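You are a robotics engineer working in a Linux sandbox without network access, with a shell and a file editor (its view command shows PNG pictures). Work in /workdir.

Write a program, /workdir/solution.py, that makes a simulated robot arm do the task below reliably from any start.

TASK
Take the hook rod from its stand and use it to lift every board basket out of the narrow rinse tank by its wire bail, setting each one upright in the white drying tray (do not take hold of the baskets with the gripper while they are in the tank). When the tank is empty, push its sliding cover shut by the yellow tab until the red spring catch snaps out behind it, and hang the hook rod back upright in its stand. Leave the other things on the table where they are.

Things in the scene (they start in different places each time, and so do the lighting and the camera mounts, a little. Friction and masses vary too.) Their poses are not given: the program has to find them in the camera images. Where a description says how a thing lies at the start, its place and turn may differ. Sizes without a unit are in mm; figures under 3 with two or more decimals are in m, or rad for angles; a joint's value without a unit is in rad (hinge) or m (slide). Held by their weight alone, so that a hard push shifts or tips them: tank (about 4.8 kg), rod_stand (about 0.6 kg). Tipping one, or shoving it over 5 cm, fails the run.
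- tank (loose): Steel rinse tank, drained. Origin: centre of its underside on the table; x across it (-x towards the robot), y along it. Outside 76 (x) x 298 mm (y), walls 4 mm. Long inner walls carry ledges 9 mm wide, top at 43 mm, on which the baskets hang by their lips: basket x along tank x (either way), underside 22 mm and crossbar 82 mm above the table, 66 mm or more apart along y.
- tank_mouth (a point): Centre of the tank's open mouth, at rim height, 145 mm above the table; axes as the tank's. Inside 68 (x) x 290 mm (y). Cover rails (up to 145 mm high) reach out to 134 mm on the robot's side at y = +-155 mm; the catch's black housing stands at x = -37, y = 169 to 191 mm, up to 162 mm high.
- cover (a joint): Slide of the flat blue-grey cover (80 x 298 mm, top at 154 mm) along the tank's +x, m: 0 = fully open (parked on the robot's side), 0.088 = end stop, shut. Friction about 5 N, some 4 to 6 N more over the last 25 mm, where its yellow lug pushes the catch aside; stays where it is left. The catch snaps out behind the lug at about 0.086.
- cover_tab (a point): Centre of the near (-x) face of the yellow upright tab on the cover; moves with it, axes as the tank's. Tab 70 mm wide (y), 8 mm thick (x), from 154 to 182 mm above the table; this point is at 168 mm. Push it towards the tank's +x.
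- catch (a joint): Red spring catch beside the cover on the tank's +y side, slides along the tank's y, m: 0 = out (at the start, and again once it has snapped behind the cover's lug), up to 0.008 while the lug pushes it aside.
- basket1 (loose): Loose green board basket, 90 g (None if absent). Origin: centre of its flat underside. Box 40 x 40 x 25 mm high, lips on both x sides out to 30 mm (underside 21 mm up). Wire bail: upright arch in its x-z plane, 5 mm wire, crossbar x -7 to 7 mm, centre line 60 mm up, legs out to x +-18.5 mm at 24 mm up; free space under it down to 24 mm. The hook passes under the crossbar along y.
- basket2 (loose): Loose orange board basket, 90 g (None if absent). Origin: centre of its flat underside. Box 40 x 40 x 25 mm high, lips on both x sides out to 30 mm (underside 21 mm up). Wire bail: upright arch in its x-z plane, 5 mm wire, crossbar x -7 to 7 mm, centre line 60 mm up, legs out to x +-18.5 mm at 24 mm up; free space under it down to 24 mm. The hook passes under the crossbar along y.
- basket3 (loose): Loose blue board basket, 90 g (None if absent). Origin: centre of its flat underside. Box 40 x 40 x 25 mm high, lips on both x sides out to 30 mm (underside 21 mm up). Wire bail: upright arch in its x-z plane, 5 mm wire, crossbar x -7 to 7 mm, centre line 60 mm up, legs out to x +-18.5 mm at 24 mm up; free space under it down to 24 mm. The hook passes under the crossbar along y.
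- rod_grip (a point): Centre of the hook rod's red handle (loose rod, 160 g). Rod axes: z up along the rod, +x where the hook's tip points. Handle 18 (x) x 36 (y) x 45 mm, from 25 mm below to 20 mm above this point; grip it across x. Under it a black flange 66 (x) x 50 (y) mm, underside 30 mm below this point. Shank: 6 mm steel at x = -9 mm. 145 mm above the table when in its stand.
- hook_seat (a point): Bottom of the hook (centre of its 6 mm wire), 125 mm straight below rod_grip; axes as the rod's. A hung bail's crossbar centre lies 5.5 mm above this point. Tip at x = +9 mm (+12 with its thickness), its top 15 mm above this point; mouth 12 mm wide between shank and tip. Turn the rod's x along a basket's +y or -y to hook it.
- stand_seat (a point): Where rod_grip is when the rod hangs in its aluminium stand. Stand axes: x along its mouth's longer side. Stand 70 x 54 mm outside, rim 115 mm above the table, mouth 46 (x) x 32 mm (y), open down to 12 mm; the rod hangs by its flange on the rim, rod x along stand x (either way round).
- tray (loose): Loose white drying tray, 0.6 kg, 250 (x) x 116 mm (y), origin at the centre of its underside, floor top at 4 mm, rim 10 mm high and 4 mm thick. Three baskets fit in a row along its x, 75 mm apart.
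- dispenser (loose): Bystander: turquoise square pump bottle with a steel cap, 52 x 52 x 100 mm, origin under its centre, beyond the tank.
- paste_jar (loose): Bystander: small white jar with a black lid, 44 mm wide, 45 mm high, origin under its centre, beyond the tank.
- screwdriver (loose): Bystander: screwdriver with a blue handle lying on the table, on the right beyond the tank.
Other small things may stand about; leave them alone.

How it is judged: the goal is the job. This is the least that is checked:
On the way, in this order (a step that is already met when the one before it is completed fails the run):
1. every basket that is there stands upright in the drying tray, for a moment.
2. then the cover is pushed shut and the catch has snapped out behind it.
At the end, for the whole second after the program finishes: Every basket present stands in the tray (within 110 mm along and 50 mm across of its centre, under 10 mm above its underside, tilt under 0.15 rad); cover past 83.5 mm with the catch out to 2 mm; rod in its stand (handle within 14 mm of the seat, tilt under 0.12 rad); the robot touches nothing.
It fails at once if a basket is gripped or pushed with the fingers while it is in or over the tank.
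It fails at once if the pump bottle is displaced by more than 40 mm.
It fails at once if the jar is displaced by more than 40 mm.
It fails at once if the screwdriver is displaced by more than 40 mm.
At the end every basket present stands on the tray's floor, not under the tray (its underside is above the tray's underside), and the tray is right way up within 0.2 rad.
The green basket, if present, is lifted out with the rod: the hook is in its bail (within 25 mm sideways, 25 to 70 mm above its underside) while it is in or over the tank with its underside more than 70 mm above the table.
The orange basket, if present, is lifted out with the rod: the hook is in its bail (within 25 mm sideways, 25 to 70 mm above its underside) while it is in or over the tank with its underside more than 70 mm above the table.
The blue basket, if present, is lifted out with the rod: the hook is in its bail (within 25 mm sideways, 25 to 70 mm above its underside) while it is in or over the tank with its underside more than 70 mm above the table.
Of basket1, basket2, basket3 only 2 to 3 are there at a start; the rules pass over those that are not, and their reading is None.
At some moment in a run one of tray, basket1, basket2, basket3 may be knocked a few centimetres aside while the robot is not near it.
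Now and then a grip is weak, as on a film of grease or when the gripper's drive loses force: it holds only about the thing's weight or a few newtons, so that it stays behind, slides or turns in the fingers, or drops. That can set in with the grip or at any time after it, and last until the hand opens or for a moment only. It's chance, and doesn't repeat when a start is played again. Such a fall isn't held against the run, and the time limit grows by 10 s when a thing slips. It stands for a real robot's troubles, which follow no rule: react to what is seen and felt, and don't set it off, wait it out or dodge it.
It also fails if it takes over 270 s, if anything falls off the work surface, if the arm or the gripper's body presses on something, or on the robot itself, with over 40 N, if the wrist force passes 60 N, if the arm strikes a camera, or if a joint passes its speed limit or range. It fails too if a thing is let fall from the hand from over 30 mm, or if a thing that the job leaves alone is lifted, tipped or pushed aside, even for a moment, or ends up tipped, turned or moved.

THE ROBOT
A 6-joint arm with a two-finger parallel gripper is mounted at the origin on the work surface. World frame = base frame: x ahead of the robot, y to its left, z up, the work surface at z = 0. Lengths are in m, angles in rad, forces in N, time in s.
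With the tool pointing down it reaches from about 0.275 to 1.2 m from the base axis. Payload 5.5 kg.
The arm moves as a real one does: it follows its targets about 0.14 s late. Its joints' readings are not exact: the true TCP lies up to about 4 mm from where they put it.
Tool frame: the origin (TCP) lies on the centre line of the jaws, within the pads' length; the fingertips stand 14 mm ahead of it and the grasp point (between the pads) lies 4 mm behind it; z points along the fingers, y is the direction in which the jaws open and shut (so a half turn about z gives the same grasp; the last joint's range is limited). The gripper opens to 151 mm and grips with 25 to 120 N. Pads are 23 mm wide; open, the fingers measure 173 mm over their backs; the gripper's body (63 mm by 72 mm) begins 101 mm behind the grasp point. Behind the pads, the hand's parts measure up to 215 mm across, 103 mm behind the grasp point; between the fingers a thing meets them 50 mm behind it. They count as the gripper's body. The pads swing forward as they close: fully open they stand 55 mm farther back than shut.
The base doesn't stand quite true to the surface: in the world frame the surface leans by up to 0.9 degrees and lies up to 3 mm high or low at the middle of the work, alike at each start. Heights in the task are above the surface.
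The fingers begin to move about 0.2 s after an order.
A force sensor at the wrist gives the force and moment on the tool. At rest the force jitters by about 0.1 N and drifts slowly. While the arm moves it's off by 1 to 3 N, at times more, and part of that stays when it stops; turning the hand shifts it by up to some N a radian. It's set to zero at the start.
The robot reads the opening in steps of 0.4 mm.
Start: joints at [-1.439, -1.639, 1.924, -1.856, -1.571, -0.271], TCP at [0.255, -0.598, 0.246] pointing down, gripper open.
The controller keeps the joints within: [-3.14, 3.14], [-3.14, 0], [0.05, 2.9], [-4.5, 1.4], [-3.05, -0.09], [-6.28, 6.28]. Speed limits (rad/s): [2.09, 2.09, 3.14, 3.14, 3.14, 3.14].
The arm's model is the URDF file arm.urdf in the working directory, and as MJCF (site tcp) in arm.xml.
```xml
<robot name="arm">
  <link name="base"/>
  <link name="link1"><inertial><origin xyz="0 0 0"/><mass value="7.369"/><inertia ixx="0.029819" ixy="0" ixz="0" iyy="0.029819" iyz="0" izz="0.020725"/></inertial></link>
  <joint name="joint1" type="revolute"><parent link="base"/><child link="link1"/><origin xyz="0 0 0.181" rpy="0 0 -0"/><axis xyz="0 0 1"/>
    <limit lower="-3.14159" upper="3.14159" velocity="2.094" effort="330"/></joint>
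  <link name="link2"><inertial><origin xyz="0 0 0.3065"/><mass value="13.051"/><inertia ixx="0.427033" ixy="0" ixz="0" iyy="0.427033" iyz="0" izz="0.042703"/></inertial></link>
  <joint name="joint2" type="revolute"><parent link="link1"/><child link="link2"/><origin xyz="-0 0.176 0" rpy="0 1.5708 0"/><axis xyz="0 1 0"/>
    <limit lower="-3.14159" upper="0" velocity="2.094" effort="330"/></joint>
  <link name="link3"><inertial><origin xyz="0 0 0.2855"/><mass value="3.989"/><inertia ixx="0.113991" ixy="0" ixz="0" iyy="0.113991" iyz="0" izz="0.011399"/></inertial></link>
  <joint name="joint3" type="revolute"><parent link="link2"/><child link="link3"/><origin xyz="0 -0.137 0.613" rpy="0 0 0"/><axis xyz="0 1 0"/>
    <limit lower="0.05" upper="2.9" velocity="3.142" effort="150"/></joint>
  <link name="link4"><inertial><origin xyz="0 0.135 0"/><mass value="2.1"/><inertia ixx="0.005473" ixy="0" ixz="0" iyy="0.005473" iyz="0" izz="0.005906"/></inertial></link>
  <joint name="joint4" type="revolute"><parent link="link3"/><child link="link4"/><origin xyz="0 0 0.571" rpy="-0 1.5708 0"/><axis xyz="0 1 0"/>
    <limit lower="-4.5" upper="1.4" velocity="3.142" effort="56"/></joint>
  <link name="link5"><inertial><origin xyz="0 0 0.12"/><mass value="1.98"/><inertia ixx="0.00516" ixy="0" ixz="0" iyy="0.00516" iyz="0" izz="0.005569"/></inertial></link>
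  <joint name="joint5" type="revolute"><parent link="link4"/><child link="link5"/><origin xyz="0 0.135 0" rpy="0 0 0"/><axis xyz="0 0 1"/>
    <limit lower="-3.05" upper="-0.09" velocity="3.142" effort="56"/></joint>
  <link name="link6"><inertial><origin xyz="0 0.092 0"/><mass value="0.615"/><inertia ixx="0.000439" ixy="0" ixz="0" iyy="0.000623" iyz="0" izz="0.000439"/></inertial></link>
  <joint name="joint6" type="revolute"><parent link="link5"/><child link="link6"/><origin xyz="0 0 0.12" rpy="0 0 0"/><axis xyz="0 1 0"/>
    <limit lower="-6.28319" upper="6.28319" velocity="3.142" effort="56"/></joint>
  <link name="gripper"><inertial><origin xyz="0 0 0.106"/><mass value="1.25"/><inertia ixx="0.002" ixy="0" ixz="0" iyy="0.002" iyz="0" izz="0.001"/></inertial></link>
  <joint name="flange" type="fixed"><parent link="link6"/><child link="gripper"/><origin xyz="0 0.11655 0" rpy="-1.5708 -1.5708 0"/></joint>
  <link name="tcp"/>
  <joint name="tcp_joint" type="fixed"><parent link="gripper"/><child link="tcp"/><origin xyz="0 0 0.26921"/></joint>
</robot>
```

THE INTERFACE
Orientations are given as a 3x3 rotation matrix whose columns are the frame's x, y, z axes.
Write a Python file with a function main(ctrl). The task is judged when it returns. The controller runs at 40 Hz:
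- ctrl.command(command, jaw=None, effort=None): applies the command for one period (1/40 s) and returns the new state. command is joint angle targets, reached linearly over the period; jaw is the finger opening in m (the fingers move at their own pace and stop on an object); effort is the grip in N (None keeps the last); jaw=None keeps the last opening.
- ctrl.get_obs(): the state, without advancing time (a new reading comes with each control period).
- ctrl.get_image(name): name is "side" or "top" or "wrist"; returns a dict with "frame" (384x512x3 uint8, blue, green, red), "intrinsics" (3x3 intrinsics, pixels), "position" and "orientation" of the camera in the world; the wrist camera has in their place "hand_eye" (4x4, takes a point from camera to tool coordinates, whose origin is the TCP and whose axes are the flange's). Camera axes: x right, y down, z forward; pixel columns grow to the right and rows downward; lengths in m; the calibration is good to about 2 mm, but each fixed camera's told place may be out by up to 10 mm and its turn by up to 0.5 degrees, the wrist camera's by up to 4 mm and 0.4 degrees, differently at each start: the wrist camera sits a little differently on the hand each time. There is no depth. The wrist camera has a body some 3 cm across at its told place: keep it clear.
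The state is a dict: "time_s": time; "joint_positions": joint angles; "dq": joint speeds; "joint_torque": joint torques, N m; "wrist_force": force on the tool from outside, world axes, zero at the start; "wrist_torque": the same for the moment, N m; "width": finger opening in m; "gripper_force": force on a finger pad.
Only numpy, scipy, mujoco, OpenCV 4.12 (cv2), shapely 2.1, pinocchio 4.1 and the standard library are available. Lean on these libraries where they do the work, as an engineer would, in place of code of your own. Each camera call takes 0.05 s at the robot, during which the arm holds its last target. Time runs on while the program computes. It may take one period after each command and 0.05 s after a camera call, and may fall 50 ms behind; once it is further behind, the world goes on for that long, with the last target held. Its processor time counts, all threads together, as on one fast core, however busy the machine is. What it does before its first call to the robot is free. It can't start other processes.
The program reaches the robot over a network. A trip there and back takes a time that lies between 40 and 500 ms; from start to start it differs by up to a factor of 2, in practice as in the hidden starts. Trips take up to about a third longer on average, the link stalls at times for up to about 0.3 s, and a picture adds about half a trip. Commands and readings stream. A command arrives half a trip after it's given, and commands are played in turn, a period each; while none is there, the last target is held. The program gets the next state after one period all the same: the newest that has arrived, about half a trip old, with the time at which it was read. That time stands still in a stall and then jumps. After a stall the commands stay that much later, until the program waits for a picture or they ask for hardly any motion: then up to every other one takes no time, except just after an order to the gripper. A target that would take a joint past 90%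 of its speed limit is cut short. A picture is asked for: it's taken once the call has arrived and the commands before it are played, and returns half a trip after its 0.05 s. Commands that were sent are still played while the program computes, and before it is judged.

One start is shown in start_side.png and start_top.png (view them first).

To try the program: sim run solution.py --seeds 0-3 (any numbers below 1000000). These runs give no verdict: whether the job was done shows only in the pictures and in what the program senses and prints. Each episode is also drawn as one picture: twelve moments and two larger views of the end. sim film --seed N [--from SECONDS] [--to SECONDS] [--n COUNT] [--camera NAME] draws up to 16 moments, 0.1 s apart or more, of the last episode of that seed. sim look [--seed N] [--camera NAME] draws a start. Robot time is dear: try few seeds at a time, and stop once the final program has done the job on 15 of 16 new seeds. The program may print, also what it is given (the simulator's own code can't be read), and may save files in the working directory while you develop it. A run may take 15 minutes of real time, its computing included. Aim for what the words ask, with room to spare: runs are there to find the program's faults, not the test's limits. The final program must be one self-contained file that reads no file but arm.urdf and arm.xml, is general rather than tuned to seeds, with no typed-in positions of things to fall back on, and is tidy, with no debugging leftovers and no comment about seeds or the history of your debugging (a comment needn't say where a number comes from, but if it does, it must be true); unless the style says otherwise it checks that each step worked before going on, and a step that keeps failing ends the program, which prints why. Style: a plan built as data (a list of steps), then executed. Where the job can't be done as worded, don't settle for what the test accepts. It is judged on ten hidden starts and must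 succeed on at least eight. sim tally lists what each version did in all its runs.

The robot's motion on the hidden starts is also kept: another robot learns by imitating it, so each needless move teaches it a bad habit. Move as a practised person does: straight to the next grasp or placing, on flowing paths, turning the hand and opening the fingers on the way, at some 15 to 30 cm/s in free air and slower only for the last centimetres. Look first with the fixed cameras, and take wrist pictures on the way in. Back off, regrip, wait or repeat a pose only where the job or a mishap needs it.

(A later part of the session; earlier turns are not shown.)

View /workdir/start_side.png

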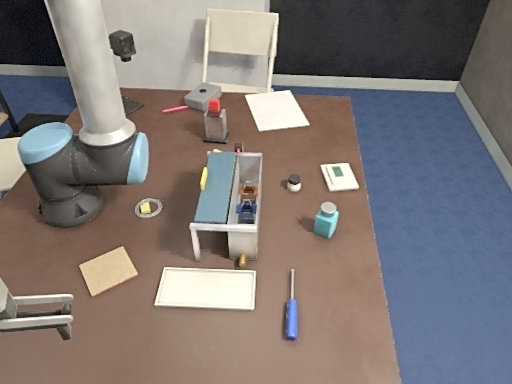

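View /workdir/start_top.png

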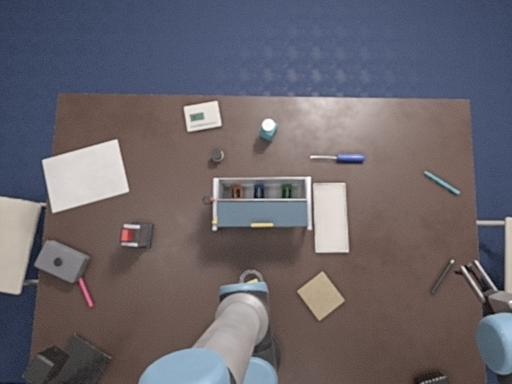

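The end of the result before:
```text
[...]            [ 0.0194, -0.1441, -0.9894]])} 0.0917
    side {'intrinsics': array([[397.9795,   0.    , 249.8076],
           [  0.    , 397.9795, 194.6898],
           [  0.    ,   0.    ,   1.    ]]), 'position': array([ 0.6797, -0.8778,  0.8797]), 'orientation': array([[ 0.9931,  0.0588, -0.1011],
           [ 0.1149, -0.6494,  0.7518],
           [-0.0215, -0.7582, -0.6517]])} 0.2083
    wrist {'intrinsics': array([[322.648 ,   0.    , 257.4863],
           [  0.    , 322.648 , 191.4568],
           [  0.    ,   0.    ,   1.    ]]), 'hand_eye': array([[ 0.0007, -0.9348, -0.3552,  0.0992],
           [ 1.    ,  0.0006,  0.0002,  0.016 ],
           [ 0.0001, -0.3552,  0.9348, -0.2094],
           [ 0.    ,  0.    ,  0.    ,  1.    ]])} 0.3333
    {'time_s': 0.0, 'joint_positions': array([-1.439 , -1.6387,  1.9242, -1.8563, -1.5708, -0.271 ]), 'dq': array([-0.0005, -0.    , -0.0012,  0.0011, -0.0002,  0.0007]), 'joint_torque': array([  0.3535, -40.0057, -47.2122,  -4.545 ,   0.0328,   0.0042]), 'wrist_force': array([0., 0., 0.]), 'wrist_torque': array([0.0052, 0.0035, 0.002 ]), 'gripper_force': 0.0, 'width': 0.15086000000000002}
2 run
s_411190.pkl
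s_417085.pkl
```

```bash
cd /workdir; python -c "
import cv2,numpy as np,pickle
a=pickle.load(open('data/s_417085.pkl','rb'));b=pickle.load(open('data/s_411190.pkl','rb'))
z=lambda i,x,y,w,h,s:cv2.resize(i[y:y+h,x:x+w],None,fx=s,fy=s,interpolation=cv2.INTER_CUBIC)
cv2.imwrite('m.png',np.vstack([z(a['top']['frame'],100,110,280,160,5),z(b['top']['frame'],100,110,280,160,5)]))
cv2.imwrite('m2.png',np.hstack([z(a['side']['frame'],140,105,150,250,5),z(b['side']['frame'],180,105,150,250,5)]))
"
```

View /workdir/m.png

View /workdir/m2.png

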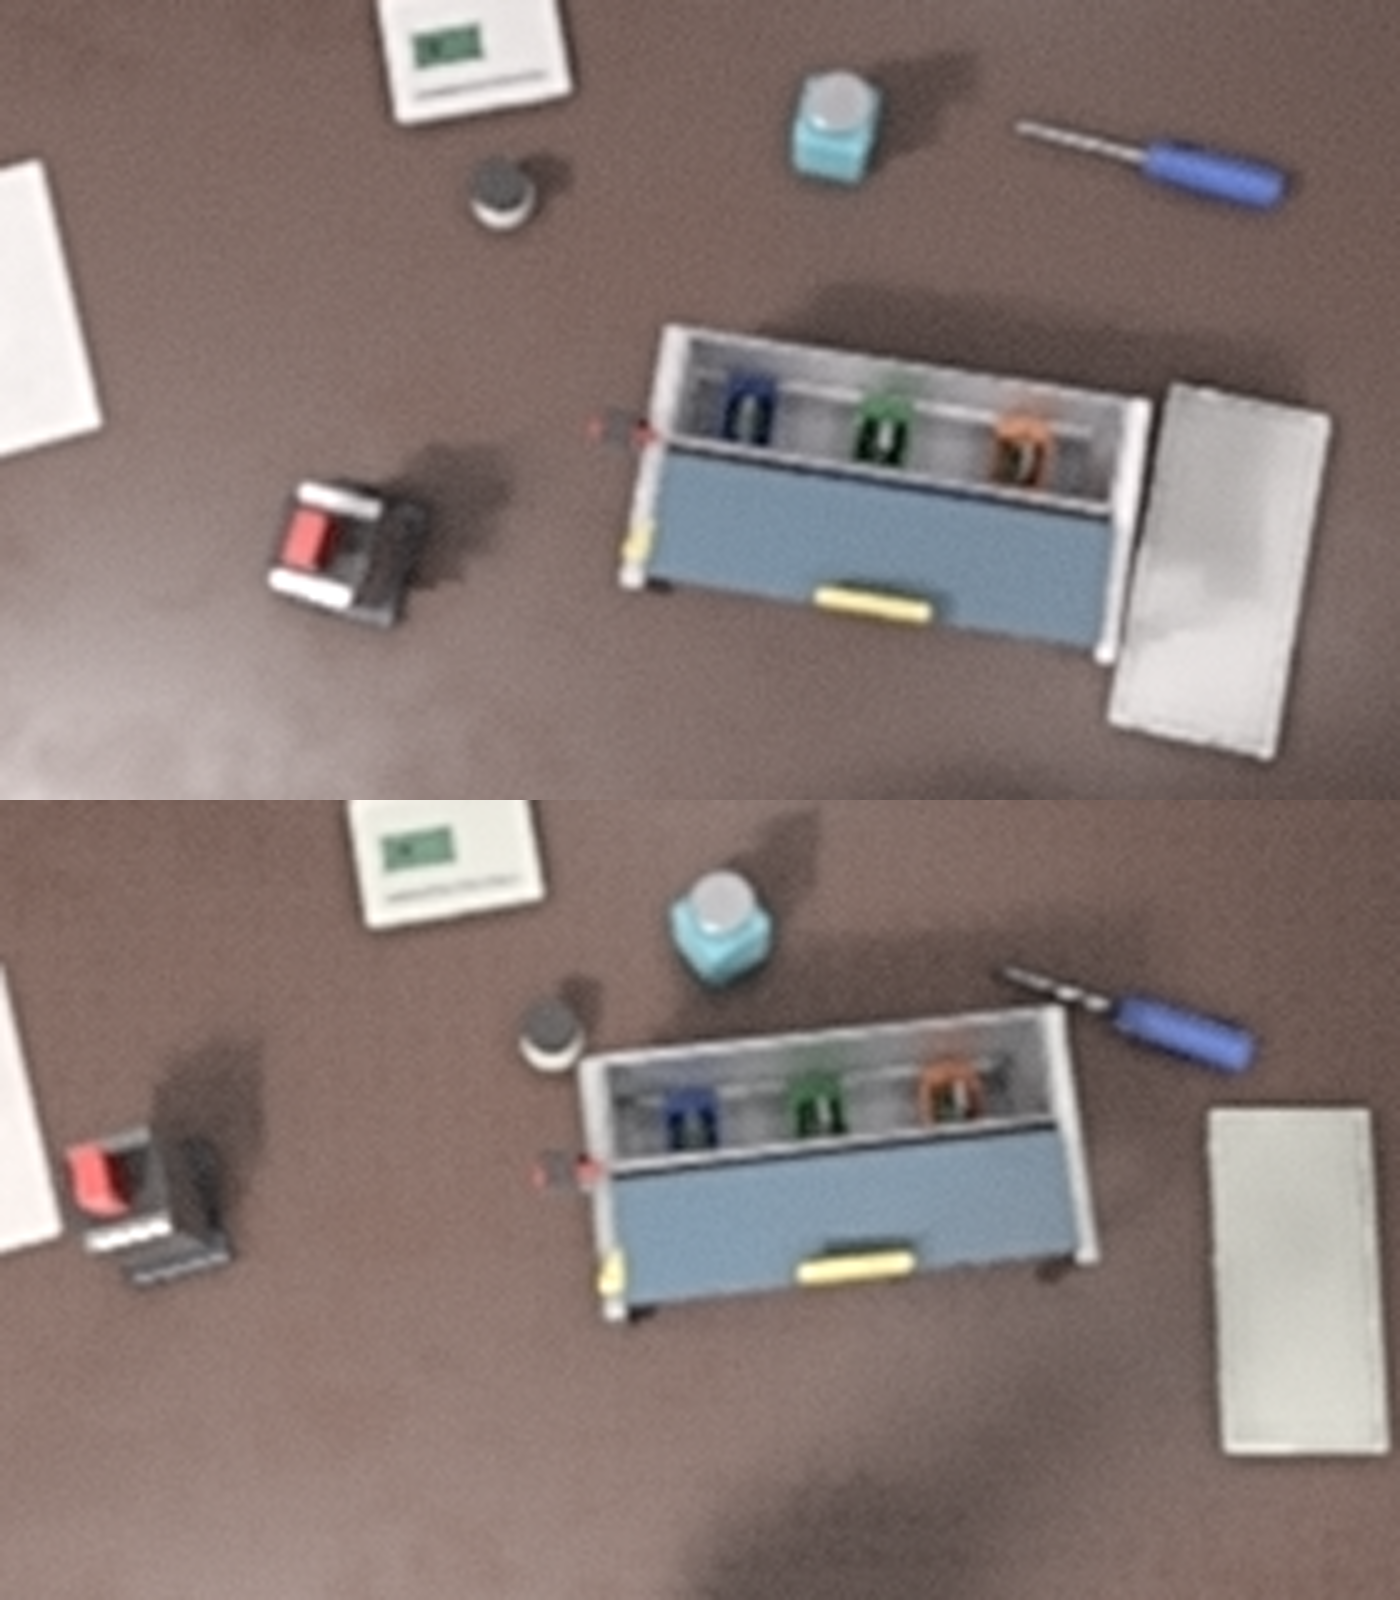

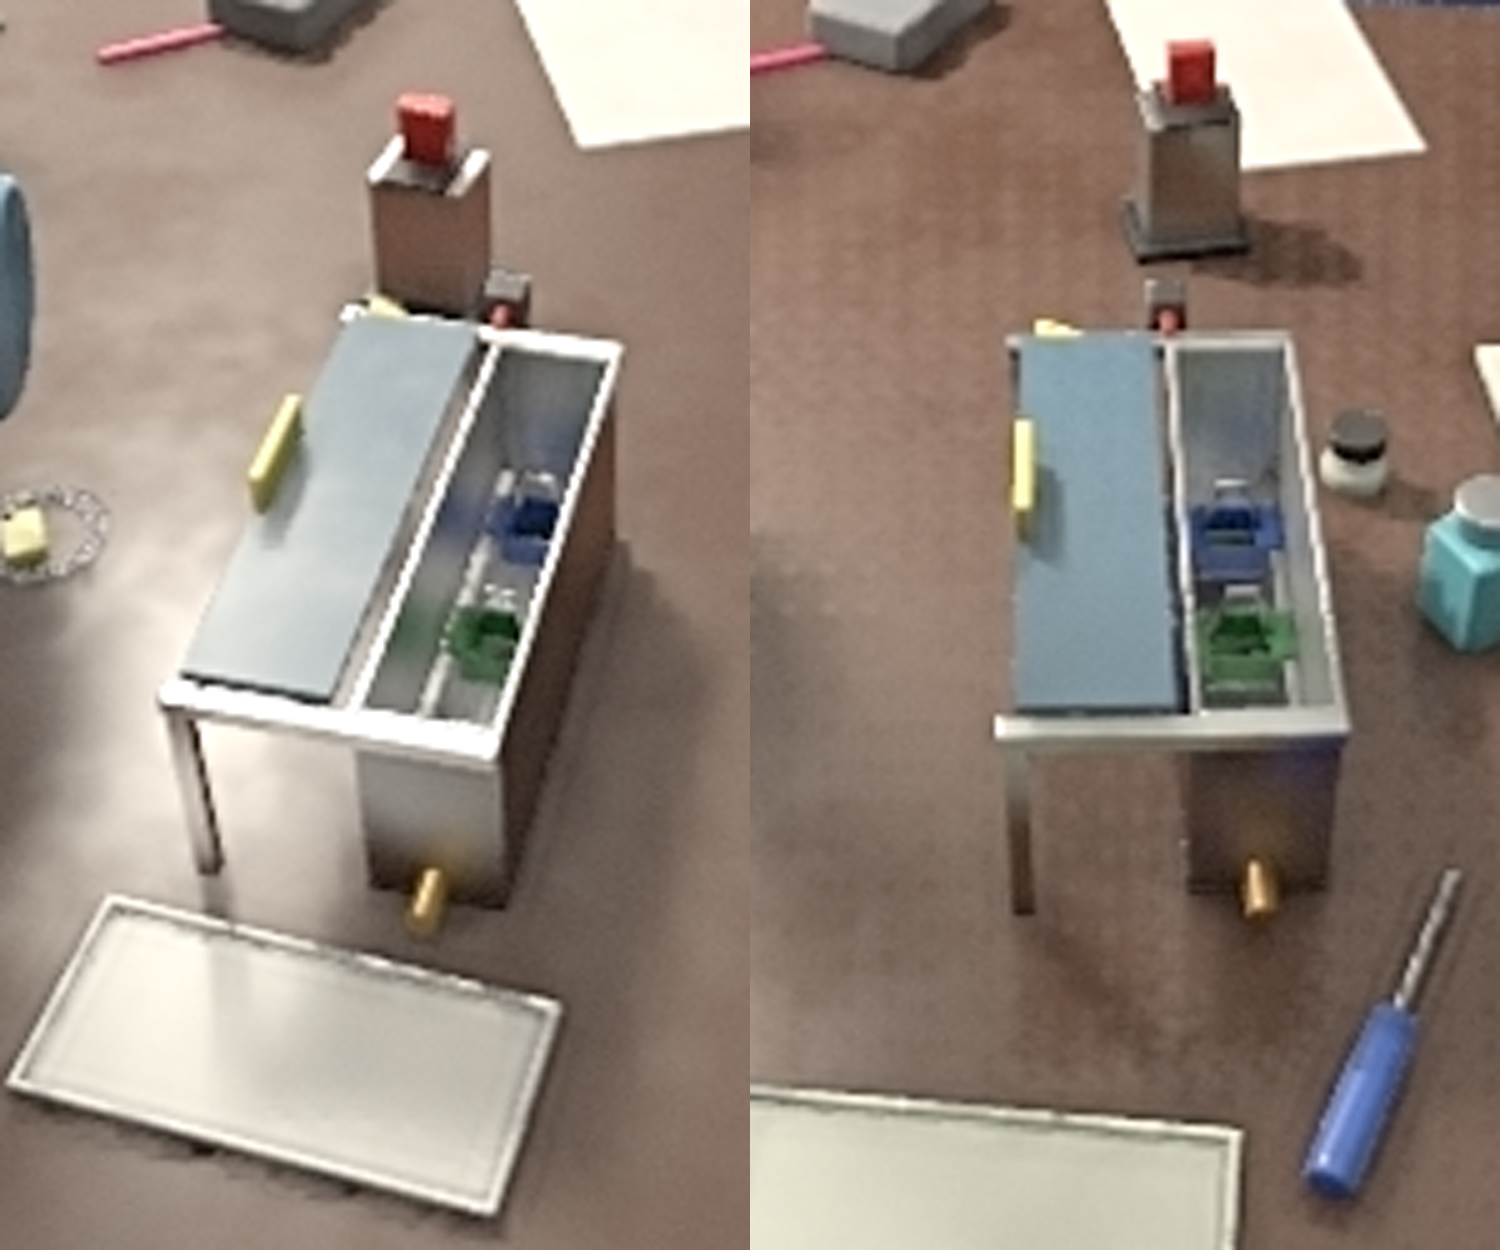

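```bash
cd /workdir; cat > dev/c.py <<'E'
import numpy as np,mujoco,pickle,cv2
np.set_printoptions(precision=4,suppress=True,linewidth=150)
m=mujoco.MjModel.from_xml_path('/workdir/arm.xml');d=mujoco.MjData(m)
def fk(q):
    d.qpos[:]=q;mujoco.mj_kinematics(m,d);T=np.eye(4);T[:3,3]=d.site_xpos[0];T[:3,:3]=d.site_xmat[0].reshape(3,3);return T
def bp(c,u,v,z):
    r=c['orientation']@np.linalg.solve(c['intrinsics'],[u,v,1]);return c['position']+r*(z-c['position'][2])/r[2]
E
cd dev; python -c "
from c import *
a=pickle.load(open('../data/s_417085.pkl','rb'))
print(fk(a['obs']['joint_positions']))
t=a['top'];f=lambda u,v,z:print(bp(t,100+(u-2)/5,110+(v-2)/5,z))
f(305,540,.165);f(872,603,.182);f(655,447,.154);f(1110,517,.154);f(1095,645,.154);f(643,577,.154);f(750,415,.06);f(883,440,.06);f(1022,460,.06);f(1220,570,.01)
f(273,578,.115);f(347,598,.115)
"
```

```text
[[ 0.392  -0.92   -0.      0.2548]
 [-0.92   -0.392   0.     -0.598 ]
 [-0.      0.     -1.      0.246 ]
 [ 0.      0.      0.      1.    ]]
[0.4759 0.2861 0.165 ]
[ 0.4383 -0.0773  0.182 ]
[0.539  0.0629 0.154 ]
[ 0.4955 -0.2332  0.154 ]
[ 0.4132 -0.222   0.154 ]
[0.4544 0.0692 0.154 ]
[0.5726 0.0028 0.06  ]
[ 0.5555 -0.0917  0.06  ]
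[ 0.542  -0.1899  0.06  ]
[ 0.4676 -0.3404  0.01  ]
[0.453  0.3202 0.115 ]
[0.4401 0.27   0.115 ]
```

```bash
cd /workdir; cat > dev/p1.py <<'E'
import pickle,numpy as np,mujoco
from scipy.spatial.transform import Rotation as Rot
m=mujoco.MjModel.from_xml_path('arm.xml');d=mujoco.MjData(m)
def fk(q):
    d.qpos[:]=q;mujoco.mj_kinematics(m,d);T=np.eye(4);T[:3,3]=d.site_xpos[0];T[:3,:3]=d.site_xmat[0].reshape(3,3);return T
def ik(p,yaw,q):
    R=Rot.from_euler('z',yaw).as_matrix()@np.diag([1,-1,-1]);q=q.copy();J=np.zeros((6,6))
    for i in range(5):
        T=fk(q);mujoco.mj_comPos(m,d);mujoco.mj_jacSite(m,d,J[:3],J[3:],0)
        q+=np.linalg.solve(J,np.r_[p-T[:3,3],Rot.from_matrix(R@T[:3,:3].T).as_rotvec()])
    return q
def main(ctrl):
    S={'q':ctrl.get_obs()['joint_positions'].copy()};T=fk(S['q']);S['x']=np.r_[T[:3,3],np.arctan2(T[1,0],T[0,0])]
    log=[];pics=[]
    def cmd(**k):
        o=ctrl.command(S['q'],**k);log.append((S['x'].copy(),o));return o
    def go(x,v=.25,**k):
        x=np.array(x,float);x0=S['x'];n=int(40*max(.4,1.5*np.linalg.norm(x[:3]-x0[:3])/v))
        for i in range(1,n+1):
            s=i/n;S['x']=x0+(x-x0)*(3*s*s-2*s**3);S['q']=ik(S['x'][:3],S['x'][3],S['q']);cmd(**k)
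    def pic(name,w=14):
        for i in range(w):cmd()
        o0=ctrl.get_obs();c=ctrl.get_image('wrist');o=ctrl.get_obs();c['T']=fk(o['joint_positions']);c['name']=name;c['obs']=o;pics.append(c)
        print(name,o0['time_s'],o['time_s'],np.round(c['T'][:3,3]-S['x'][:3],4),o['width'],o['gripper_force'],o['wrist_force'].round(2),list(c))
    top=ctrl.get_image('top')
    ty=-.146;ry=-.25
    go([.47,-.33,.30,-.4],jaw=.06);pic('tray')
    go([.556,-.09,.30,ty]);pic('tank0')
    go([.476,.286,.28,ry]);pic('rod0')
    go([.476,.286,.21,ry]);pic('rod1')
    go([.476,.286,.145,ry],.1);pic('rod2')
    for i in range(30):cmd(jaw=0,effort=80)
    pic('rod3')
    go([.476,.286,.31,ry],.15);pic('lift')
    go([.5726,.03,.31,ty]);pic('tank1')
    go([.5726-.003,.0028-.03,.25,ty],.1);pic('tank2')
    go([.5726-.003,.0028-.03,.21,ty],.1);pic('tank3')
    go([.5726-.003,.0028-.03,.31,ty],.1)
    go([.40,-.07,.31,ty]);pic('tab0')
    go([.39,-.07,.195,ty]);pic('tab1')
    go([.39,-.07,.31,ty])
    go([.476,.286,.31,ry]);go([.476,.286,.147,ry],.1);pic('back')
    for i in range(30):cmd(jaw=.06)
    go([.476,.286,.25,ry]);pic('end')
    pickle.dump((pics,log),open('/workdir/data/p1.pkl','wb'))
E
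sim run dev/p1.py --seeds 0; cd dev; python -c "
from c import *
p,l=pickle.load(open('../data/p1.pkl','rb'))
f=[c['frame'] for c in p];f+=[f[0]*0]*(15-len(f))
cv2.imwrite('../m.png',np.vstack([np.hstack(f[3*k:3*k+3]) for k in range(5)]))"
```

View /workdir/m.png

```text
seed 0: ran (31.7 s)
  peaks (forces smoothed over 0.04 s; joint_speed as a share of its limit): {'wrist_N': 8.55, 'joint_speed': 0.29}
  printed:
    tray 2.55 2.7083 [-0. -0.  0.] 0.06004 0.0 [-0.57 -0.13 -0.06] ['frame', 'intrinsics', 'hand_eye', 'T', 'name', 'obs']
    tank0 4.5833 4.7417 [-0. -0. -0.] 0.06004 0.0 [-0.82 -0.18  0.05] ['frame', 'intrinsics', 'hand_eye', 'T', 'name', 'obs']
    rod0 7.3917 7.55 [-0. -0. -0.] 0.06004 0.0 [-0.54 -0.17  0.11] ['frame', 'intrinsics', 'hand_eye', 'T', 'name', 'obs']
    rod1 8.3 8.4583 [-0. -0.  0.] 0.06004 0.0 [-0.63 -0.01  0.23] ['frame', 'intrinsics', 'hand_eye', 'T', 'name', 'obs']
    rod2 9.7833 9.95 [-0. -0.  0.] 0.06004 0.0 [-0.59 -0.21  0.31] ['frame', 'intrinsics', 'hand_eye', 'T', 'name', 'obs']
    rod3 11.05 11.2083 [0.0005 0.0001 0.0005] 0.01558 80.32626959960908 [-0.61  0.02  5.6 ] ['frame', 'intrinsics', 'hand_eye', 'T', 'name', 'obs']
    lift 13.2083 13.3667 [-0.0001 -0.     -0.0002] 0.01558 79.78284069802612 [-0.67  0.05 -1.49] ['frame', 'intrinsics', 'hand_eye', 'T', 'name', 'obs']
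    tank1 15.3417 15.5 [-0.0001  0.     -0.0002] 0.01558 79.78760230354965 [-0.53 -0.32 -1.63] ['frame', 'intrinsics', 'hand_eye', 'T', 'name', 'obs']
    tank2 17.075 17.225 [-0.0001  0.0001 -0.0002] 0.01558 79.78634282480925 [-0.61 -0.27 -1.35] ['frame', 'intrinsics', 'hand_eye', 'T', 'name', 'obs']
    tank3 18.1833 18.3333 [-0.0001  0.     -0.0001] 0.01558 79.78533117799088 [-0.43 -0.23 -1.48] ['frame', 'intrinsics', 'hand_eye', 'T', 'name', 'obs']
    tab0 21.2083 21.3667 [-0.0001  0.0001 -0.0001] 0.01558 79.79245957452804 [-0.64  0.13 -1.41] ['frame', 'intrinsics', 'hand_eye', 'T', 'name', 'obs']
    tab1 22.3917 22.5917 [-0.0001  0.0001 -0.0001] 0.01558 79.7837980161421 [-0.48  0.11 -1.16] ['frame', 'intrinsics', 'hand_eye', 'T', 'name', 'obs']
    back 28.225 28.4083 [-0.0002 -0.     -0.0001] 0.01558 79.82173985335976 [-0.53  0.   -1.36] ['frame', 'intrinsics', 'hand_eye', 'T', 'name', 'obs']
    end 30.1083 30.3667 [ 0.  0. -0.] 0.06004 0.0 [-0.6   0.08  0.29] ['frame', 'intrinsics', 'hand_eye', 'T', 'name', 'obs']
seed 0 drawn, picture: /workdir/pics/film_3_0.png
1 run
```

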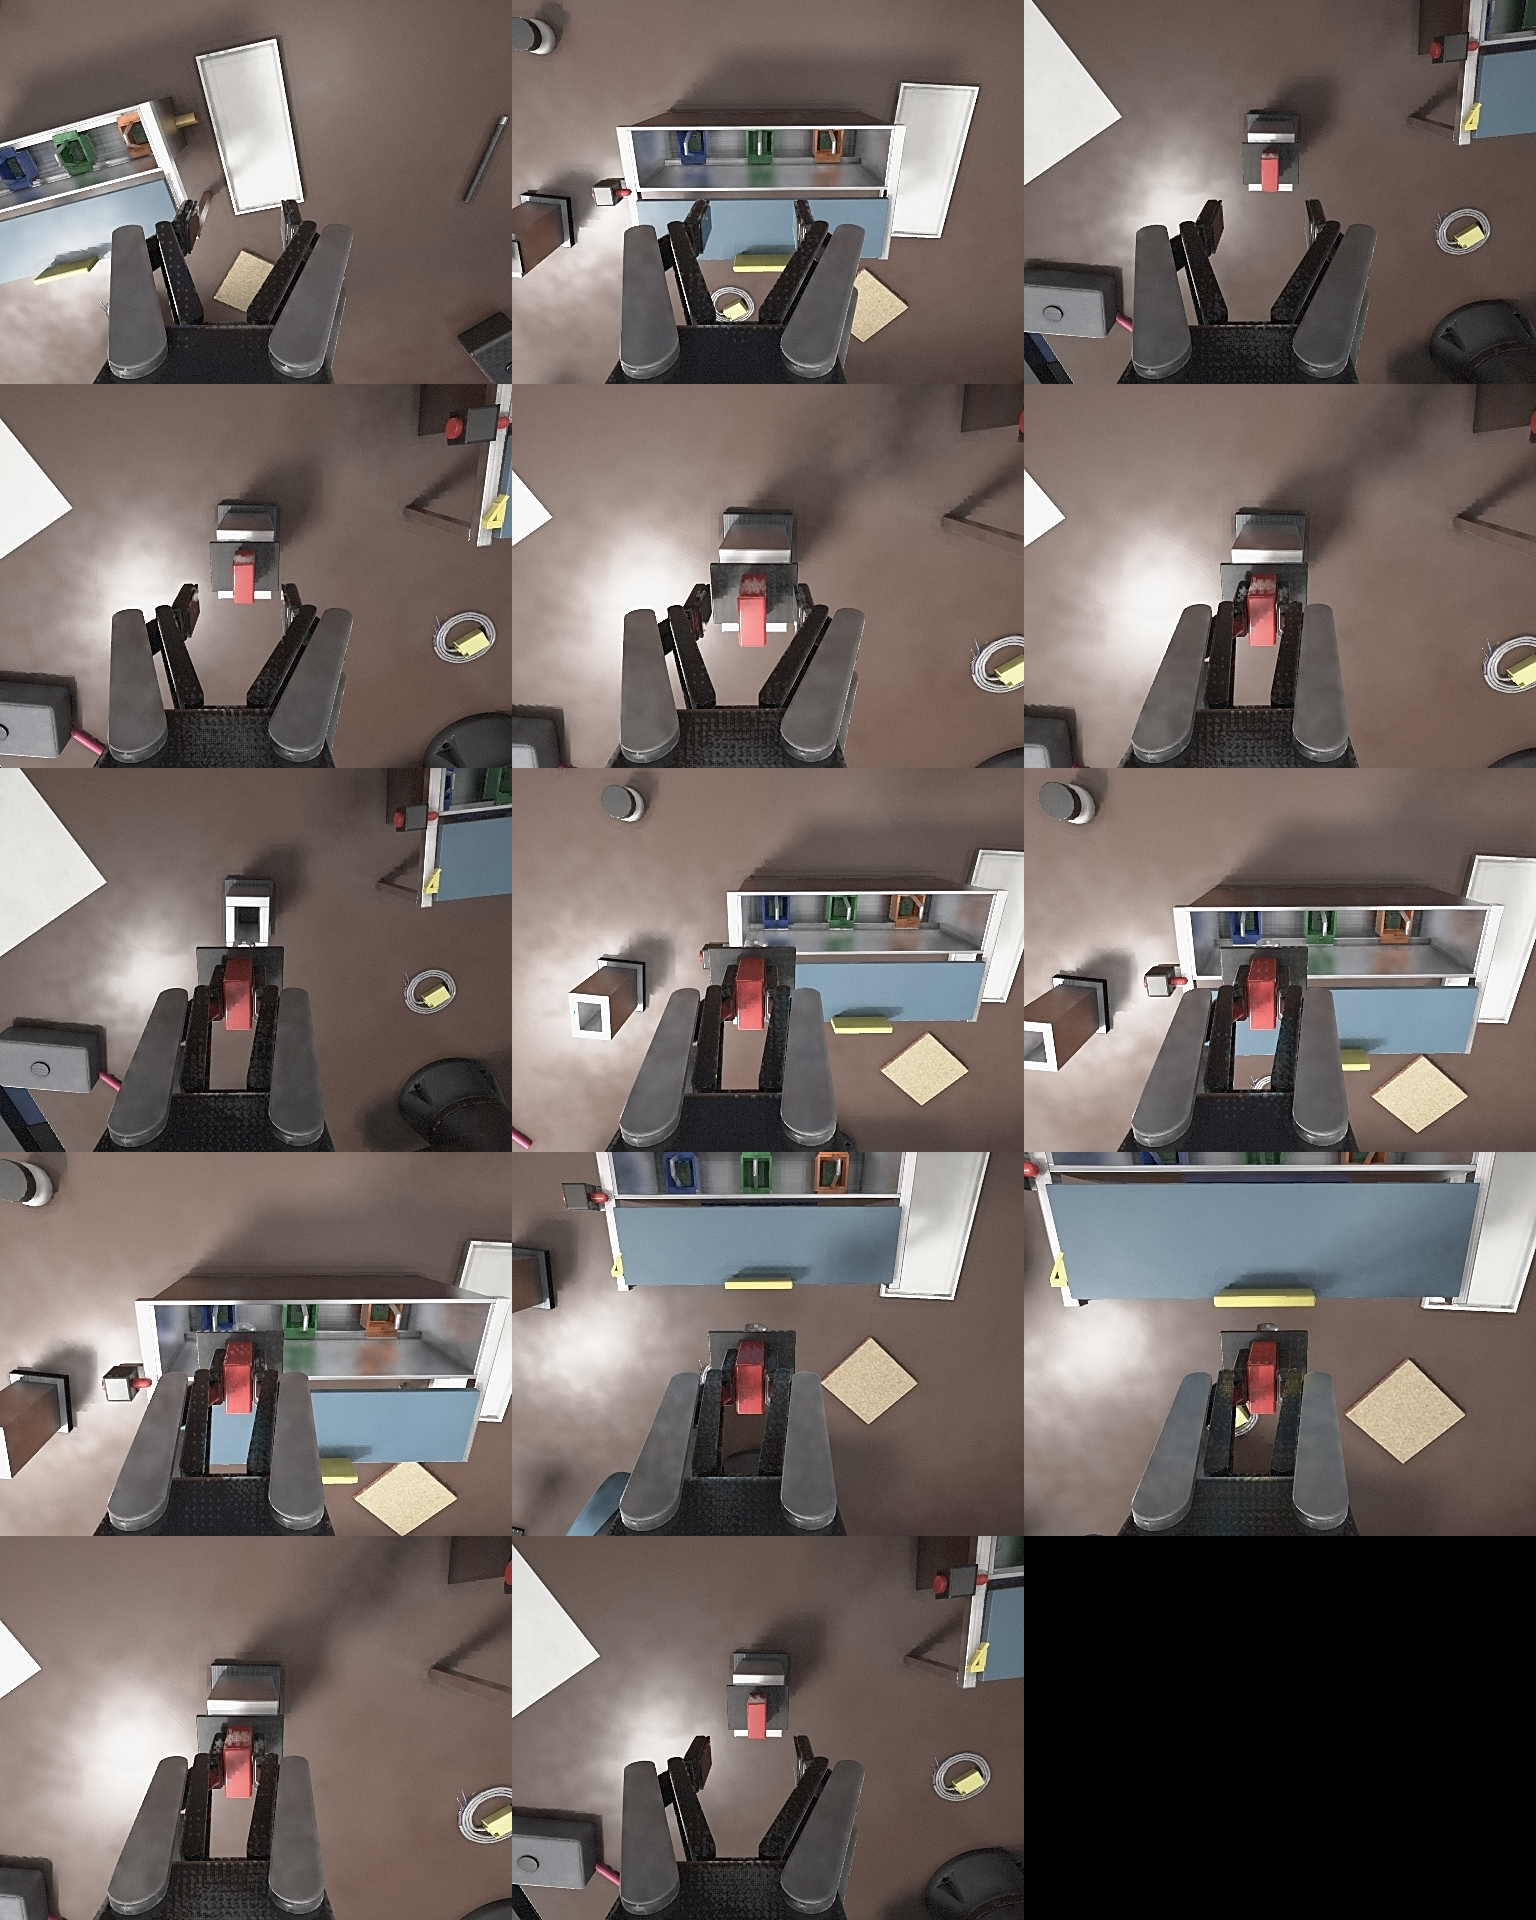

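```bash
cd /workdir/dev; python -c "
from c import *
p,l=pickle.load(open('../data/p1.pkl','rb'));P={c['name']:c for c in p}
z=lambda n,x,y,w=100,h=130,s=5:cv2.resize(P[n]['frame'][y:y+h,x:x+w],None,fx=s,fy=s,interpolation=cv2.INTER_CUBIC)
cv2.imwrite('../m.png',np.vstack([np.hstack([z('rod1',195,105),z('lift',195,100),z('tab0',190,150)]),np.hstack([z('tab1',190,150),z('tank0',200,100),z('tank3',190,120)])]))
for n in ['lift']:
  c=P[n];C=c['T']@c['hand_eye'];c.update(position=C[:3,3],orientation=C[:3,:3])
  for u,v in [(227,128),(269,128),(227,177),(269,177)]:print(bp(c,u,v,.115))
"
```

View /workdir/m.png

View /workdir/pics/film_3_0.png

```text
[0.5105 0.2998 0.115 ]
[0.4976 0.249  0.115 ]
[0.4488 0.3177 0.115 ]
[0.4351 0.2641 0.115 ]
```

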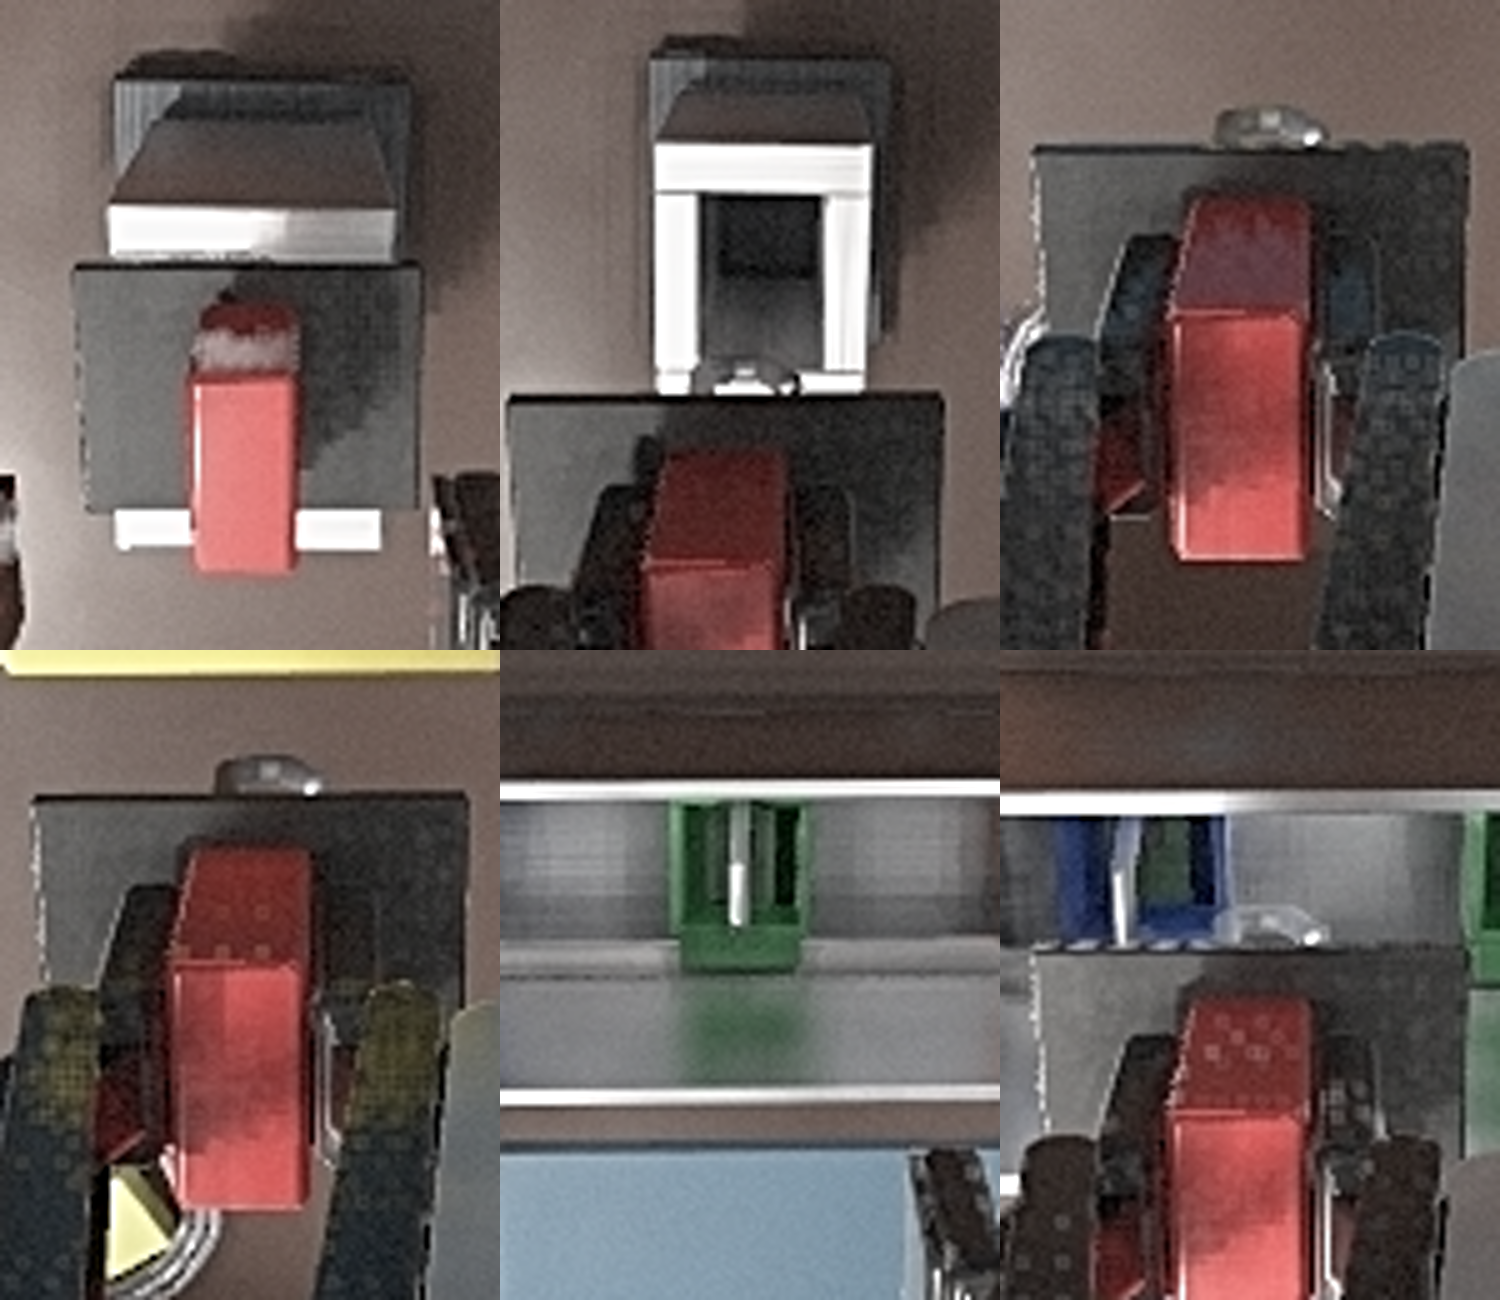

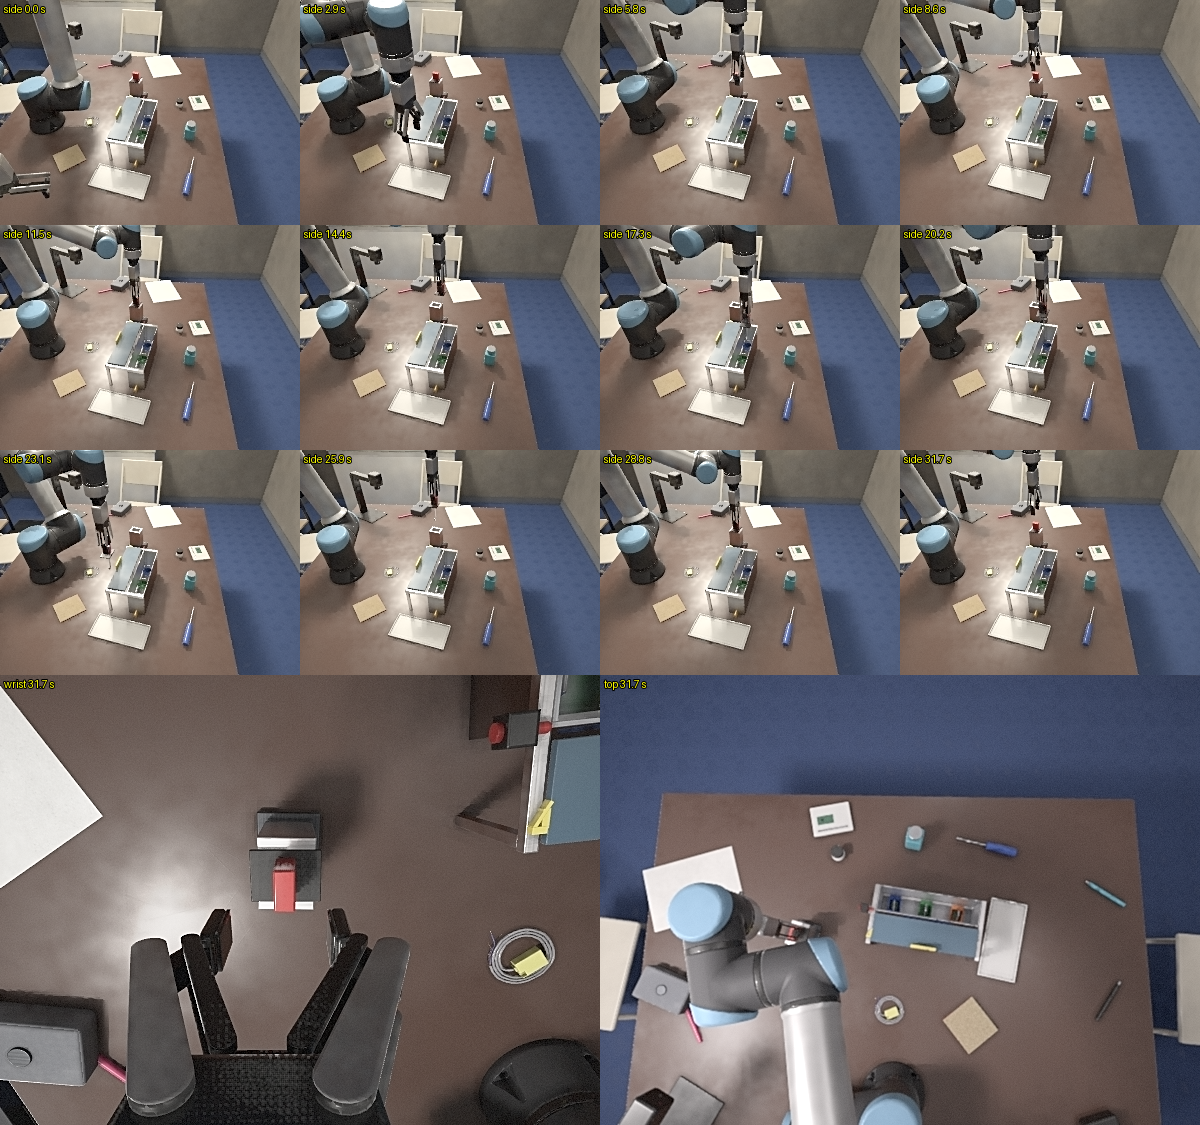

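```bash
cd /workdir/dev; cat > v.py <<'E'
import numpy as np, cv2
from scipy.spatial.transform import Rotation
def pose(xyz=(0,0,0), yaw=0.0, rotvec=None):
    T=np.eye(4); T[:3,3]=xyz
    T[:3,:3]=Rotation.from_rotvec([0,0,yaw] if rotvec is None else rotvec).as_matrix(); return T
E
python -c "
from c import *
p,l=pickle.load(open('../data/p1.pkl','rb'));P={c['name']:c for c in p}
z=lambda n,x,y,w,h,s:cv2.resize(P[n]['frame'][y:y+h,x:x+w],None,fx=s,fy=s,interpolation=cv2.INTER_CUBIC)
cv2.imwrite('../m.png',np.vstack([z('tank0',60,100,375,190,4),z('tab0',30,0,375,160,4)]))
for n,pts in [('tank0',[(106,126,.145),(391,125,.145),(124,199,.154),(375,198,.154),(372,258,.154),(223,259,.182),(274,259,.182),(168,163,.047),(248,163,.047),(316,162,.047)]),('tab0',[(112,55,.154),(392,55,.154),(382,133,.154),(214,131,.182),(280,131,.182),(214,136,.182)])]:
  c=P[n];C=c['T']@c['hand_eye'];c.update(position=C[:3,3],orientation=C[:3,:3])
  for u in pts:print(n,u,bp(c,*u))
"
```

View /workdir/m.png

```text
tank0 (106, 126, 0.145) [0.6171 0.0566 0.145 ]
tank0 (391, 125, 0.145) [ 0.5719 -0.2598  0.145 ]
tank0 (124, 199, 0.154) [0.5317 0.0577 0.154 ]
tank0 (375, 198, 0.154) [ 0.4897 -0.2376  0.154 ]
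tank0 (372, 258, 0.154) [ 0.4069 -0.2324  0.154 ]
tank0 (223, 259, 0.182) [ 0.4503 -0.0497  0.182 ]
tank0 (274, 259, 0.182) [ 0.4416 -0.1092  0.182 ]
tank0 (168, 163, 0.047) [0.5418 0.03   0.047 ]
tank0 (248, 163, 0.047) [ 0.5247 -0.0874  0.047 ]
tank0 (316, 162, 0.047) [ 0.5116 -0.1874  0.047 ]
tab0 (112, 55, 0.154) [0.5311 0.0481 0.154 ]
tab0 (392, 55, 0.154) [ 0.4887 -0.241   0.154 ]
tab0 (382, 133, 0.154) [ 0.4081 -0.2299  0.154 ]
tab0 (214, 131, 0.182) [ 0.4423 -0.0465  0.182 ]
tab0 (280, 131, 0.182) [ 0.4323 -0.1147  0.182 ]
tab0 (214, 136, 0.182) [ 0.4371 -0.0455  0.182 ]
```

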